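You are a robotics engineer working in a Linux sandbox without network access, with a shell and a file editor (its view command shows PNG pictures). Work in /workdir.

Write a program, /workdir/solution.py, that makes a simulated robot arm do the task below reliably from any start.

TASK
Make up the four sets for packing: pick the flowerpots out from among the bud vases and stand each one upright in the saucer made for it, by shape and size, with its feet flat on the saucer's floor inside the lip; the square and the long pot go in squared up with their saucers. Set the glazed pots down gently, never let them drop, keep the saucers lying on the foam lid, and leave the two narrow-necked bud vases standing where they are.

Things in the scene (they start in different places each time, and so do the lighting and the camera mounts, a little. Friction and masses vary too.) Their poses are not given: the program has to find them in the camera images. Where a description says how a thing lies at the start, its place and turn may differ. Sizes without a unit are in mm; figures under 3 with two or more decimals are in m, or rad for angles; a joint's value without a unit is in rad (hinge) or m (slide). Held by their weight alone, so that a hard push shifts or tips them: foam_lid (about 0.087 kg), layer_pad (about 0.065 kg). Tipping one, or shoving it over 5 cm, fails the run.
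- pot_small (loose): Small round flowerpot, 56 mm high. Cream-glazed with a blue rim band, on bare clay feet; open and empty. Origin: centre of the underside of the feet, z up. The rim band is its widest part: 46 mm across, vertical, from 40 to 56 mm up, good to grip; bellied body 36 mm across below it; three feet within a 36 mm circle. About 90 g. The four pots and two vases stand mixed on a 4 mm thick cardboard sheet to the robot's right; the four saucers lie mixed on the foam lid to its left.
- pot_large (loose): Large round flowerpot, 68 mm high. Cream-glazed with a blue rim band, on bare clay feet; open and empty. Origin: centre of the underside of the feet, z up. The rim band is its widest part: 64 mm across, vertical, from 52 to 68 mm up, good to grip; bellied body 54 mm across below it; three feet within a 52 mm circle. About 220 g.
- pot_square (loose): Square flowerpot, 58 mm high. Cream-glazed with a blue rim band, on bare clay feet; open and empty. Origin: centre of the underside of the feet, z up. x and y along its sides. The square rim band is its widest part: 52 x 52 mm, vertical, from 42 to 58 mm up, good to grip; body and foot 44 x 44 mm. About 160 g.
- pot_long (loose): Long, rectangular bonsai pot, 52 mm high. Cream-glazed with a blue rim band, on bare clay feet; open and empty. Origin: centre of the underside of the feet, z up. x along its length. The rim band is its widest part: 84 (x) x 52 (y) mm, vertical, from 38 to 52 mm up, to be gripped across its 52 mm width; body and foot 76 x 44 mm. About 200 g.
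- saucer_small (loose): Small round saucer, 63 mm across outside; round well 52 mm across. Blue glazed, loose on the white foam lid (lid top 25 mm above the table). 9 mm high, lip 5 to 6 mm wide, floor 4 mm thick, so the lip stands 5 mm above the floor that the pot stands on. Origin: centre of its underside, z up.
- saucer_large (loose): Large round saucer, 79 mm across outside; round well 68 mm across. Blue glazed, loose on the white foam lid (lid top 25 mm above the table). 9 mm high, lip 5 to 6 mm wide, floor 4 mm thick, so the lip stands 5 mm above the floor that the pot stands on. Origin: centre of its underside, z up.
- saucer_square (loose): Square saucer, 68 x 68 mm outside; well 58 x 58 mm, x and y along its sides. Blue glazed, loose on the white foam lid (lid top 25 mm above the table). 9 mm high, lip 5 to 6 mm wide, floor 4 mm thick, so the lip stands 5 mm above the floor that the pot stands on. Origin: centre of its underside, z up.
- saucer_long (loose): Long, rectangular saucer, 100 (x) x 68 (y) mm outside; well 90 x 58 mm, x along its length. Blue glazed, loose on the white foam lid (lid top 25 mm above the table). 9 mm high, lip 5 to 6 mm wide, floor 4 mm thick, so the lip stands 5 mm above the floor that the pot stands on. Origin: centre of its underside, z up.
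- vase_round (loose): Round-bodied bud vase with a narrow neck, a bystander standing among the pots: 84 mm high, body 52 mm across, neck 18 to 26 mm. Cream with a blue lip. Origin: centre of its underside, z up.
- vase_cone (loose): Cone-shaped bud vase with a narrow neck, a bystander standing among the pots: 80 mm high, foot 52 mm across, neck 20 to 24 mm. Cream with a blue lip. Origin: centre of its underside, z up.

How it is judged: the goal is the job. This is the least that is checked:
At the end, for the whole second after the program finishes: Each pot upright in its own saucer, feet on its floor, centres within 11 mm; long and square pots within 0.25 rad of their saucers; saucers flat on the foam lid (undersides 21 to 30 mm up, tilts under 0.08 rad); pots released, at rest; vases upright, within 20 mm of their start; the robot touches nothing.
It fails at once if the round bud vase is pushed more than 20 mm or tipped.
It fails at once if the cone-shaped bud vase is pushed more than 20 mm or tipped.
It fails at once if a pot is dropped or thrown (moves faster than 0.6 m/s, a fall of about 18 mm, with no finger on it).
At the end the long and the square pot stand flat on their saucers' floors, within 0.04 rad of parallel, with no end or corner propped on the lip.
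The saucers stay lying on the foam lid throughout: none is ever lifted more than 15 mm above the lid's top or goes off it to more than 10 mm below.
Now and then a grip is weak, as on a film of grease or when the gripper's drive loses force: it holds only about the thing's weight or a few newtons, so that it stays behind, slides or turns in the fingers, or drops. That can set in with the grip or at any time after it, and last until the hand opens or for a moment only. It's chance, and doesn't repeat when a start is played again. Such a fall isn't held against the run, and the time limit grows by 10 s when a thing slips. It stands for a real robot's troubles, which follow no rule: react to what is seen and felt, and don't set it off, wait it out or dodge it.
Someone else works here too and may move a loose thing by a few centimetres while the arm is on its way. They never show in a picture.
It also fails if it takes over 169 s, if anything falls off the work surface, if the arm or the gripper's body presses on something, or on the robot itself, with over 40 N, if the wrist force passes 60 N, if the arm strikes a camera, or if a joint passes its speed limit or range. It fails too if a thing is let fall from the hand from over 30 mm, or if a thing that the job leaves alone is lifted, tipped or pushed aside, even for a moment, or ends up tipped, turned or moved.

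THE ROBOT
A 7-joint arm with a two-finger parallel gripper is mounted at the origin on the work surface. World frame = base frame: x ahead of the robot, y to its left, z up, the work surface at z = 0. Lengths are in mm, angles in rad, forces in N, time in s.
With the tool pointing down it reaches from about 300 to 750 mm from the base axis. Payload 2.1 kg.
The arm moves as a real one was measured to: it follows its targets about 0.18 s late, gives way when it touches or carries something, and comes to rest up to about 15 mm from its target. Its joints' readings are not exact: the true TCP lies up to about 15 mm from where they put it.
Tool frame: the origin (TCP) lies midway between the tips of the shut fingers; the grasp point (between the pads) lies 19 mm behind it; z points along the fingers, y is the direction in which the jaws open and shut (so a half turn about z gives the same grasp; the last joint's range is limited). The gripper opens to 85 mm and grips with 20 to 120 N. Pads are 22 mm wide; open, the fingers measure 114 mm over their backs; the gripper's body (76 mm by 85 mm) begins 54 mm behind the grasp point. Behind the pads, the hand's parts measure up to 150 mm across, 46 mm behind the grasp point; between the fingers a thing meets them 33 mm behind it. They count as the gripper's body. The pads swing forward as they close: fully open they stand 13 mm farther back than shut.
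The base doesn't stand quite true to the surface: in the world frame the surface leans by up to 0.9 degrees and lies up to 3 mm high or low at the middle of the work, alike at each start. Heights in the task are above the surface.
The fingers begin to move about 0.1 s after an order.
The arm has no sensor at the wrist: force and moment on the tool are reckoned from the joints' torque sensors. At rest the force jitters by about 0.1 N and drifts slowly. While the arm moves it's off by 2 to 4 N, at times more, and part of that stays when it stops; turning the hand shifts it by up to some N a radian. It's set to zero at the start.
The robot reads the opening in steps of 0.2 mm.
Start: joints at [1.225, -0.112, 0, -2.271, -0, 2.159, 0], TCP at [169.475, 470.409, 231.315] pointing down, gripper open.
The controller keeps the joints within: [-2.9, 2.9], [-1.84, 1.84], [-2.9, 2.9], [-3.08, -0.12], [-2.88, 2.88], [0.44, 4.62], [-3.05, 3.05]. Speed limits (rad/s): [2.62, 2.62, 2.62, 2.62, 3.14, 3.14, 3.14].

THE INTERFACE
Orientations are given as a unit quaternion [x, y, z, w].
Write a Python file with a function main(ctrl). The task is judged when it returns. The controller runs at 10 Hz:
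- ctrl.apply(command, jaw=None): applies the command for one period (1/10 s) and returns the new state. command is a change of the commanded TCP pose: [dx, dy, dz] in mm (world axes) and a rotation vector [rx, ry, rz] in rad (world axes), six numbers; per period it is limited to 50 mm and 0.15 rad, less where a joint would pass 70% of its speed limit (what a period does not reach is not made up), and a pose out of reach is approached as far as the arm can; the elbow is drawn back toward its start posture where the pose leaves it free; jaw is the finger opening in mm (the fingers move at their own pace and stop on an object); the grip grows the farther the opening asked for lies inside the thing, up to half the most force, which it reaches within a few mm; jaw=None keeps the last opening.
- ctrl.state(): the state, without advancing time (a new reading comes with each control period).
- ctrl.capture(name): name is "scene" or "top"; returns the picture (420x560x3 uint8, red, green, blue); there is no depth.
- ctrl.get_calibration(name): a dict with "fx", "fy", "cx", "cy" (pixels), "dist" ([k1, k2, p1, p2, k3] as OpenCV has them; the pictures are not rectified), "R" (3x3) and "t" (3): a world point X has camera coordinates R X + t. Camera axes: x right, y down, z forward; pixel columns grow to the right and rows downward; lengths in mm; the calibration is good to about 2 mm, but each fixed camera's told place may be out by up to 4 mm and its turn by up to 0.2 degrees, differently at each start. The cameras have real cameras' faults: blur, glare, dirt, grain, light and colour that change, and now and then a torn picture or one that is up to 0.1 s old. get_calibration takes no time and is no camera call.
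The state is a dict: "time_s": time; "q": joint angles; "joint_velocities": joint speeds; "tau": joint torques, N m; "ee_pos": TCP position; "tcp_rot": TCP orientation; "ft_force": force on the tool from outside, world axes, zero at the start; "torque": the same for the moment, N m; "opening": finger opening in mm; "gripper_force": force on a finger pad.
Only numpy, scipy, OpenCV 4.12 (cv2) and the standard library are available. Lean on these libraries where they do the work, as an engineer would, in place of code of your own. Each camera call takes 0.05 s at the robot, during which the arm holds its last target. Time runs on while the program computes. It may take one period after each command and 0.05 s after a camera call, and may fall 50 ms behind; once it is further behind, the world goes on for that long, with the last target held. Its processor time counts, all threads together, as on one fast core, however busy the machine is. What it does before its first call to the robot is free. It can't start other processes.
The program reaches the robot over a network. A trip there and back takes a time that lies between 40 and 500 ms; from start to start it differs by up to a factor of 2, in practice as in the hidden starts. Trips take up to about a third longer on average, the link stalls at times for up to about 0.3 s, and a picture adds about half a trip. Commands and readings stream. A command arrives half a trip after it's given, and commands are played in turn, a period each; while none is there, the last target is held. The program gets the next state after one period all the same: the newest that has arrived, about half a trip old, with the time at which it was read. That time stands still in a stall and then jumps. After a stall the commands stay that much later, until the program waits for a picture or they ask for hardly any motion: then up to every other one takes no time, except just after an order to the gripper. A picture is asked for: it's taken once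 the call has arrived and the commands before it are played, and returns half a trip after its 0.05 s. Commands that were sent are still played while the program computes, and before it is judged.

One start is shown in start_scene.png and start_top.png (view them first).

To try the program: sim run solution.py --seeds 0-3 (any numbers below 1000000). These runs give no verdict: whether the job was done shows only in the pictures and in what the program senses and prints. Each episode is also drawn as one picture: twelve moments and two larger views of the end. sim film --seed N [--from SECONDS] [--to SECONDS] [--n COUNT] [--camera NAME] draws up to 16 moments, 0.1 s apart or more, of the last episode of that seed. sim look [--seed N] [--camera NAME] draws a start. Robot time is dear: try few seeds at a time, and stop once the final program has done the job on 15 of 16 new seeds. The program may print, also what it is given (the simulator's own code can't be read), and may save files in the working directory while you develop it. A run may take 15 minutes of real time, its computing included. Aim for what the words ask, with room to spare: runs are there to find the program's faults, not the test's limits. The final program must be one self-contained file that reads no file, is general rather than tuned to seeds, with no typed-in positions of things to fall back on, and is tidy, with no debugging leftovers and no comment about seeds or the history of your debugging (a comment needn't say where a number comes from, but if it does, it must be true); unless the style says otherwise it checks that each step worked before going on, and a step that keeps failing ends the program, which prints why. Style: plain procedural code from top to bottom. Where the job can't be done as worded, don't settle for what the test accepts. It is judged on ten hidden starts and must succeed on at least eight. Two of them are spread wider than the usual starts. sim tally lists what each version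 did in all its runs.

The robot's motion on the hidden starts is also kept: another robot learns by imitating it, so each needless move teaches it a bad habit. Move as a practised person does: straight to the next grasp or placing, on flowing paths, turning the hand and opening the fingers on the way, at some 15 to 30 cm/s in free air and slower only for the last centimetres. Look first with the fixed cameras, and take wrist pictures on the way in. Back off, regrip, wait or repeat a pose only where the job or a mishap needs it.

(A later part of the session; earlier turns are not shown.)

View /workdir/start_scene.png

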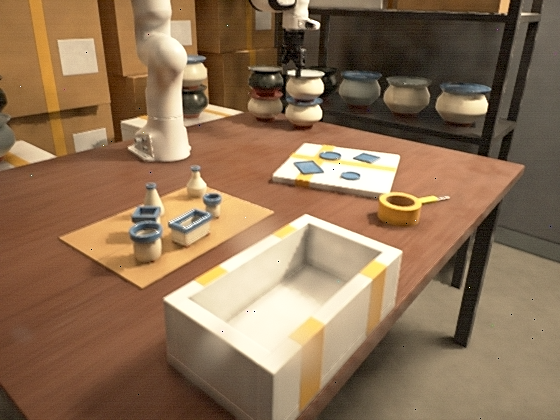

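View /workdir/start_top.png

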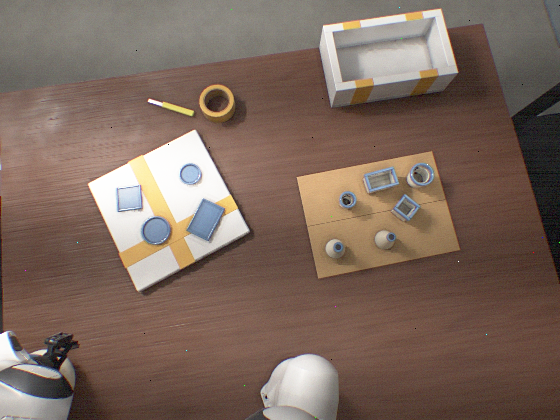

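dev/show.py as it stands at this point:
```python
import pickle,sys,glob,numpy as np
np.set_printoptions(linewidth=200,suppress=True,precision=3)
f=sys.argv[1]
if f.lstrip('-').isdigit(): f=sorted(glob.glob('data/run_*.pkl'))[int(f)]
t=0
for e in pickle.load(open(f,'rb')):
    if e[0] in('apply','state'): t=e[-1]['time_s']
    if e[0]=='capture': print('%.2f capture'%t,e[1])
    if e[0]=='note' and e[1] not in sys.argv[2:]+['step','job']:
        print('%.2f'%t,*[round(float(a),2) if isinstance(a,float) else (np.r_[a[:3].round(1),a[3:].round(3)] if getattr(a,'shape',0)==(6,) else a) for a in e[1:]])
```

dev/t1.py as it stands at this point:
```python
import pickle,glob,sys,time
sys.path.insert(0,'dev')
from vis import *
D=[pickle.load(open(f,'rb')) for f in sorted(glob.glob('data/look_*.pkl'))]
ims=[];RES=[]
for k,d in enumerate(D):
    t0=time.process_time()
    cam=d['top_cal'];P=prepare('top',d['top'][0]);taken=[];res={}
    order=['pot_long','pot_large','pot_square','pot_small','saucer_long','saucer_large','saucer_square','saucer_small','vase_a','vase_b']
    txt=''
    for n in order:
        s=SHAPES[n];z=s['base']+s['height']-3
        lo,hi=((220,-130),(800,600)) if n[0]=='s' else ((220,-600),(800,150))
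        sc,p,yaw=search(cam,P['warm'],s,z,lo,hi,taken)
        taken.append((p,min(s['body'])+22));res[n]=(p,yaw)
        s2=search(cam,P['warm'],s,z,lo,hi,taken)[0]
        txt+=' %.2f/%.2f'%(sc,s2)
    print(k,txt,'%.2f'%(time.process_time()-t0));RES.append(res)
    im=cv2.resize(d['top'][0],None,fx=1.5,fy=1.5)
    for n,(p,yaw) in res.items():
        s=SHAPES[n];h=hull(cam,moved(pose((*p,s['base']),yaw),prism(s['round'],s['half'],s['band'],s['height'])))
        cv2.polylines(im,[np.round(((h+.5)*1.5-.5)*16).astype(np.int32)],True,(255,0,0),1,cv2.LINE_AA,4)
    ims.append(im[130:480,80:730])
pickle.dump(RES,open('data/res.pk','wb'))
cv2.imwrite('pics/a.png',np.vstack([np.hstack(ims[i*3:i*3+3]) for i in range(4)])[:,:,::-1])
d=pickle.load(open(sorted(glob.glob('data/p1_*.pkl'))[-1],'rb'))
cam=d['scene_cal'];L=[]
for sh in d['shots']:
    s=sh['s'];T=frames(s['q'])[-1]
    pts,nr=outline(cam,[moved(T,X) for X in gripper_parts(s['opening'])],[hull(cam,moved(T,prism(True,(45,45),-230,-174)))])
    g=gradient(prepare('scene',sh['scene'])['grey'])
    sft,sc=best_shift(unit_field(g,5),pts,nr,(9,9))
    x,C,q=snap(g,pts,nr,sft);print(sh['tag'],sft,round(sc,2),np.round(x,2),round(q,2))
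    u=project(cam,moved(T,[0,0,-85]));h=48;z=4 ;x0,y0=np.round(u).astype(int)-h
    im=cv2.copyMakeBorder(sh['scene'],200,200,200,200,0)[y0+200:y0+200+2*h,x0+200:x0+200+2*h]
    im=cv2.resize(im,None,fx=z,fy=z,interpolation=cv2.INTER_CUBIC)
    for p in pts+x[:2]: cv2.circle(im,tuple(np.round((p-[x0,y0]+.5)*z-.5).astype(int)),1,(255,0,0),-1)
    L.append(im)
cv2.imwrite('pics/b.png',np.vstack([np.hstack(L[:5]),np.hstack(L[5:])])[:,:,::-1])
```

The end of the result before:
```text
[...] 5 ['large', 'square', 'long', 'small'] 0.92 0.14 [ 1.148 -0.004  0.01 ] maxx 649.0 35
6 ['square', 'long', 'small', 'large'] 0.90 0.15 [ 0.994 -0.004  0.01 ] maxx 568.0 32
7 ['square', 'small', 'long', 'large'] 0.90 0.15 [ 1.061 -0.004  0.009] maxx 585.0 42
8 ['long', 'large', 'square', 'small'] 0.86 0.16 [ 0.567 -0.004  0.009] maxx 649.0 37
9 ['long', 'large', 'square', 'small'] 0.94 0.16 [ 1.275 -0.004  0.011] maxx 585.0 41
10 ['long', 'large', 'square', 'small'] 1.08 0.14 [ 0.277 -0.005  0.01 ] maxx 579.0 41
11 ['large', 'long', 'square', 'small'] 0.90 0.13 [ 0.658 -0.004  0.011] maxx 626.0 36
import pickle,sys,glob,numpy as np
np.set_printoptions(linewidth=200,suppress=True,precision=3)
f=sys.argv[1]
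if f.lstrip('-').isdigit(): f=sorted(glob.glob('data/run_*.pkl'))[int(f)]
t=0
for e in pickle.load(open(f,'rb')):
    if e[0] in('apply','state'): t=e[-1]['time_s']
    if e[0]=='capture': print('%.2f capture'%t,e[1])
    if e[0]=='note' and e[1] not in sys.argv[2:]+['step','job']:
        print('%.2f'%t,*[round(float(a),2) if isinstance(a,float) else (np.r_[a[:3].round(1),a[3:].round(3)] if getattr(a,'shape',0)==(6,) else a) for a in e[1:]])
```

```bash
cd /workdir && sim run dev/run.py --seeds 103,241,247 2>&1 | tail -50
```

```text
seed 103: ran (52.26 s, 0.98 s of it while the program computed)
  peaks (forces smoothed over 0.04 s; joint_speed as a share of its limit): {'wrist_N': 10.16, 'joint_speed': 0.4}
  printed:
    [50.8] the long pot stands in its saucer, 1.2 mm off centre and 0.006 rad from square
    [50.8] the large pot stands in its saucer, 1.5 mm off centre
    [50.8] the square pot stands in its saucer, 1.3 mm off centre and 0.002 rad from square
    [50.8] the small pot stands in its saucer, 0.6 mm off centre
    /workdir/data/run_1799230208087.pkl
seed 241: ran (53.79 s, 0.86 s of it while the program computed)
  peaks (forces smoothed over 0.04 s; joint_speed as a share of its limit): {'wrist_N': 9.19, 'joint_speed': 0.33}
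  printed:
    [11.4] the large pot stopped 3 mm above its saucer's floor
    [52.3] the long pot stands in its saucer, 0.9 mm off centre and 0.001 rad from square
    [52.3] the large pot stands in its saucer, 2.2 mm off centre
    [52.3] the square pot stands in its saucer, 2.0 mm off centre and 0.016 rad from square
    [52.3] the small pot stands in its saucer, 1.8 mm off centre
    /workdir/data/run_1799230212315.pkl
seed 247: ran (67.02 s, 1.03 s of it while the program computed)
  peaks (forces smoothed over 0.04 s; joint_speed as a share of its limit): {'wrist_N': 10.31, 'joint_speed': 0.3}
  printed:
    [4.8] the square pot seems to have been moved
    [13.2] the square saucer seems to have been moved
    [24.9] the grip on the small pot is weak
    [31.5] the small saucer seems to have been moved
    [46.5] the long saucer seems to have been moved
    [65.6] the long pot stands in its saucer, 3.7 mm off centre and 0.010 rad from square
    [65.6] the large pot stands in its saucer, 0.6 mm off centre
    [65.6] the square pot stands in its saucer, 0.2 mm off centre and 0.002 rad from square
    [65.6] the small pot stands in its saucer, 0.5 mm off centre
    /workdir/data/run_1799230254313.pkl
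seed 103 drawn, picture: /workdir/pics/film_48_103.png
seed 241 drawn, picture: /workdir/pics/film_48_241.png
seed 247 drawn, picture: /workdir/pics/film_48_247.png
3 run
```

```bash
cd /workdir && cat > dev/ends.py <<'E'
import sys,cv2,glob,numpy as np
ims=[]
for s in sys.argv[1:]:
    f=max(glob.glob(f'pics/film_*_{s}.png'),key=lambda f:int(f.split('_')[1]));im=cv2.imread(f)[675:]
    a=cv2.resize(im[130:340,60:480],None,fx=1.7,fy=1.7,interpolation=cv2.INTER_CUBIC)
    b=cv2.resize(im[150:329,720:1040],None,fx=2,fy=2,interpolation=cv2.INTER_CUBIC)[:357]
    o=np.hstack([a,b]);cv2.putText(o,s,(4,22),0,.8,(0,255,255),2);ims.append(o)
cv2.imwrite('pics/a.png',np.vstack(ims))
E
python dev/ends.py 103 241 247; python dev/show.py -2 search | head -75; echo ======; python dev/show.py -1 search | grep -v "meas top" | head -120
```

View /workdir/pics/a.png

```text
0.00 capture top
0.22 meas top long pot (1, 1) [ 0.93  1.   -0.24  0.33]
0.22 meas top long pot (1, 1) [ 0.95  1.   -0.24  0.32]
0.22 meas top large pot (1, 1) [ 0.97  1.   -0.38 -0.26]
0.22 meas top square pot (1, 1) [ 0.95  1.   -0.29  0.04]
0.22 meas top square pot (1, 1) [ 0.95  1.   -0.28  0.04]
0.22 meas top small pot (1, 1) [ 0.98  1.   -0.06 -0.09]
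0.22 meas top first vase (1, 1) [0.95 1.   0.34 0.4 ]
0.22 meas top second vase (1, 1) [ 0.95  1.   -0.09  0.46]
0.22 meas top long saucer (1, 1) [ 0.95  1.    0.08 -0.02]
0.22 meas top long saucer (1, 1) [ 0.97  1.    0.09 -0.01]
0.22 meas top large saucer (1, 1) [ 0.95  1.   -0.3   0.07]
0.22 meas top square saucer (1, 1) [ 0.88  1.    0.62 -0.25]
0.22 meas top square saucer (1, 1) [ 0.95  1.    0.63 -0.26]
0.22 meas top small saucer (1, 1) [ 0.98  1.   -0.47  0.05]
0.22 capture scene
0.90 meas scene long saucer (1.8, 1.8) [0.98 1.   0.2  0.39]
0.90 meas scene large saucer (0.7, 0.7) [0.98 1.   0.26 0.04]
0.90 meas scene square saucer (0.7, 0.7) [0.93 1.   0.26 0.11]
0.90 meas scene small saucer (0.7, 0.7) [ 0.99  1.   -0.37  0.02]
0.90 meas scene long pot (0.7, 0.7) [ 0.92  1.   -1.53  0.23]
0.90 meas scene large pot (0.7, 0.7) [ 0.96  1.   -0.7   0.45]
0.90 meas scene square pot (0.7, 0.7) [ 0.95  1.   -0.28 -0.08]
0.90 meas scene small pot (0.7, 0.7) [ 0.95  0.76  0.44 -0.32]
0.90 hand scene [-0.857  1.226]
0.90 plan large pot namespace(cost=np.float64(0.3495511061866738), pick=np.float64(0.5235987755982987), place=np.float64(0.5235987755982988), jaw=85.0)
4.41 capture top
4.75 capture scene
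5.04 hand top [0.363 0.092]
5.04 hand scene [ 0.65 -1.7 ]
5.04 meas top long pot (1, 1) [ 0.92  1.   -0.08 -0.05]
5.04 meas top large pot (1, 1) None
5.04 meas top square pot (1, 1) None
5.04 meas top small pot (1, 1) [0.95 1.   0.23 0.06]
5.04 meas top long saucer (1, 1) [ 0.95  0.4  -0.18 -0.03]
5.04 meas top large saucer (1, 1) [0.98 1.   0.11 0.12]
5.04 meas top square saucer (1, 1) [0.97 1.   0.1  0.11]
5.04 meas top small saucer (1, 1) [ 0.99  0.47 -0.19 -0.25]
5.04 meas top first vase (1, 1) [ 0.88  1.   -0.04  0.04]
5.04 meas top second vase (1, 1) [ 0.87  1.   -0.05  0.23]
5.04 meas scene large pot (0.6, 0.6) [ 0.96  0.82 -0.27  0.42]
5.04 meas scene large pot (9, 4) [ 0.96  0.82 -0.27  0.42]
6.12 down False 0 [ 1.2    1.4   -2.1    0.01  -0.004  0.006]
6.72 close
9.12 capture top
9.57 capture scene
9.86 hand top [-0.988  0.033]
9.86 hand scene [0.186 0.024]
9.86 meas top long pot (1, 1) [ 0.96  1.   -0.05 -0.11]
9.86 meas top square pot (1, 1) [ 0.94  1.   -0.03 -0.17]
9.86 meas top small pot (1, 1) [0.97 1.   0.14 0.  ]
9.86 meas top long saucer (1, 1) [ 0.97  0.44  0.15 -0.1 ]
9.86 meas top large saucer (1, 1) [ 0.9   0.39  0.15 -0.11]
9.86 meas top square saucer (1, 1) None
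9.86 meas top small saucer (1, 1) [ 0.98  1.   -0.43  0.12]
9.86 meas top first vase (1, 1) [ 0.96  1.   -0.1  -0.16]
9.86 meas top second vase (1, 1) [ 0.94  1.   -0.11 -0.01]
9.86 meas scene large saucer (0.6, 0.6) [ 0.97  0.92  0.25 -0.18]
9.86 meas scene large saucer (9, 4) [ 0.98  0.8   0.23 -0.18]
9.86 meas scene large pot (0.6, 0.9) [0.96 0.54 0.09 0.35]
11.43 touch True 9 [-1.9    1.7   -3.2    0.002  0.002  0.004]
11.43 print the large pot stopped 3 mm above its saucer's floor
13.22 capture top
13.62 meas top long pot (1, 1) [ 0.96  1.   -0.14 -0.15]
13.62 meas top square pot (1, 1) [ 0.96  1.   -0.03 -0.07]
13.62 meas top small pot (1, 1) [0.98 1.   0.1  0.08]
13.62 meas top long saucer (1, 1) [ 0.97  1.   -0.21  0.19]
13.62 meas top large saucer (1, 1) [0.98 1.   0.2  0.07]
13.62 meas top square saucer (1, 1) [ 0.96  1.   -0.02 -0.02]
13.62 meas top small saucer (1, 1) [ 0.99  1.    0.08 -0.01]
13.62 meas top first vase (1, 1) [ 0.95  1.    0.02 -0.16]
13.62 meas top second vase (1, 1) [ 0.94  1.    0.01 -0.05]
15.22 capture top
15.55 capture scene
15.81 hand top [ 0.529 -0.648]
======
0.00 capture top
0.12 capture scene
0.78 meas scene long saucer (1.8, 1.8) [0.95 1.   0.4  2.11]
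0.78 meas scene large saucer (0.7, 0.7) [ 0.99  1.    0.07 -0.29]
0.78 meas scene square saucer (0.7, 0.7) [ 0.9   1.   -0.25  0.01]
0.78 meas scene small saucer (0.7, 0.7) [ 0.98  1.    0.14 -0.09]
0.78 meas scene long pot (0.7, 0.7) [ 0.85  1.   -2.11 -1.12]
0.78 meas scene large pot (0.7, 0.7) [0.89 1.   1.87 0.11]
0.78 meas scene square pot (0.7, 0.7) [0.75 1.   0.78 1.51]
0.78 meas scene small pot (0.7, 0.7) [ 0.96  1.    1.43 -0.74]
0.78 hand scene [-0.111  0.406]
0.78 plan square pot namespace(cost=np.float64(0.42729344668869274), pick=np.float64(1.1572735441204944), place=np.float64(1.259362382973848), jaw=np.float64(78.0))
4.40 capture top
4.60 capture scene
4.78 hand top [-0.316  1.589]
4.78 hand scene [ 0.736 -1.496]
4.78 meas scene square pot (0.6, 0.6) [ 0.8   0.86  1.47 -0.52]
4.78 meas scene square pot (9, 4) [ 0.82  0.85  1.46 -0.55]
4.78 print the square pot seems to have been moved
6.62 capture top
6.83 plan square pot namespace(cost=np.float64(0.5465004442958185), pick=np.float64(1.157819353674347), place=np.float64(1.255512475086355), jaw=np.float64(78.0))
8.52 capture top
8.73 capture scene
8.91 hand top [0.486 0.583]
8.91 hand scene [-0.187 -0.36 ]
9.90 down False 0 [ 3.6   -0.3   -1.5    0.003 -0.004  0.006]
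10.41 close
12.80 capture top
13.00 capture scene
13.18 hand top [-1.139 -0.244]
13.18 hand scene [0.08  0.418]
13.18 meas scene square saucer (0.6, 0.6) [ 0.44  0.84 -0.58 -0.04]
13.18 meas scene square saucer (9, 4) [ 0.46  0.78 -0.56 -0.03]
13.18 print the square saucer seems to have been moved
14.95 capture top
16.77 capture top
16.96 capture scene
17.16 hand top [ 0.051 -0.371]
17.16 hand scene [0.035 0.512]
17.16 meas scene square pot (0.6, 0.9) None
18.80 touch True 9 [-0.9    1.3   -0.6    0.001  0.006 -0.002]
19.22 plan small pot namespace(cost=np.float64(0.342905811606447), pick=np.float64(0.7853981633974486), place=np.float64(0.7853981633974482), jaw=np.float64(72.0))
22.81 capture top
22.99 capture scene
23.18 hand top [-0.603  1.241]
23.18 hand scene [ 0.935 -0.549]
23.18 meas scene small pot (0.6, 0.6) [0.96 0.75 0.35 0.19]
23.18 meas scene small pot (9, 4) [0.96 0.75 0.44 0.33]
24.19 down False 0 [ 2.7   -3.1    1.3    0.005 -0.011  0.003]
24.79 close
24.89 print the grip on the small pot is weak
26.69 close
30.88 capture top
31.30 capture scene
31.50 hand top [0.189 1.102]
31.50 hand scene [-0.092  0.165]
31.50 meas scene small saucer (0.6, 0.6) [ 0.48  1.   -0.47 -0.22]
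31.50 meas scene small saucer (9, 4) [ 0.48  1.    0.42 -0.25]
31.50 print the small saucer seems to have been moved
33.35 capture top
35.25 capture top
35.44 capture scene
35.68 hand top [0.579 0.282]
35.68 hand scene [ 0.024 -0.062]
35.68 meas scene small pot (0.6, 0.9) None
37.39 touch True 9 [-0.2    0.6    0.    -0.     0.003  0.002]
37.79 plan long pot namespace(cost=np.float64(0.49426064407772863), pick=np.float64(0.08825216901644467), place=np.float64(-0.4079150689666179), jaw=np.float64(78.0))
40.98 capture top
41.21 capture scene
41.40 hand top [0.859 0.063]
41.40 hand scene [-0.14   0.055]
41.40 meas scene long pot (0.6, 0.6) [ 0.84  0.85  0.96 -1.32]
41.40 meas scene long pot (9, 4) [ 0.88  0.85  1.12 -1.6 ]
42.40 down False 0 [ 2.2   -0.5    1.4    0.007 -0.007  0.002]
42.99 close
46.10 capture top
46.30 capture scene
46.52 hand top [0.031 0.224]
46.52 hand scene [-0.06   1.509]
46.52 meas scene long saucer (0.6, 0.6) [ 0.16  0.8  -2.13 -0.22]
46.52 meas scene long saucer (9, 4) [ 0.18  0.75 -2.18 -0.23]
46.52 print the long saucer seems to have been moved
48.28 capture top
50.08 capture top
50.27 capture scene
50.46 hand top [ 0.066 -0.04 ]
50.46 hand scene [-0.131  1.228]
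50.46 meas scene long pot (0.6, 0.9) None
51.96 touch True 9 [-1.5    1.7   -1.2    0.002  0.003  0.004]
52.35 plan large pot namespace(cost=np.float64(0.07712671187614357), pick=np.float64(-0.26179938779914946), place=np.float64(-0.2617993877991506), jaw=85.0)
55.96 capture top
56.21 capture scene
56.38 hand top [0.191 0.345]
56.38 hand scene [0.13  0.418]
56.38 meas scene large pot (0.6, 0.6) [ 0.96  1.    0.19 -0.32]
56.38 meas scene large pot (9, 4) [ 0.96  1.    0.19 -0.32]
57.44 down False 0 [ 0.5   -0.1   -7.7    0.004 -0.007  0.   ]
58.14 close
61.12 capture top
61.48 capture scene
61.67 hand top [-0.118  0.361]
61.67 hand scene [-0.118  0.104]
61.67 meas scene large saucer (0.6, 0.6) [0.98 0.79 0.51 0.09]
61.67 meas scene large saucer (9, 4) [0.98 0.79 0.51 0.09]
61.67 meas scene large pot (0.6, 0.9) None
63.23 touch True 9 [-0.1    0.2    0.7    0.001  0.002 -0.   ]
65.42 capture top
65.62 print the long pot stands in its saucer, 3.7 mm off centre and 0.010 rad from square
65.62 print the large pot stands in its saucer, 0.6 mm off centre
65.62 print the square pot stands in its saucer, 0.2 mm off centre and 0.002 rad from square
65.62 print the small pot stands in its saucer, 0.5 mm off centre
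Exception ignored on flushing sys.stdout:
BrokenPipeError: [Errno 32] Broken pipe
```

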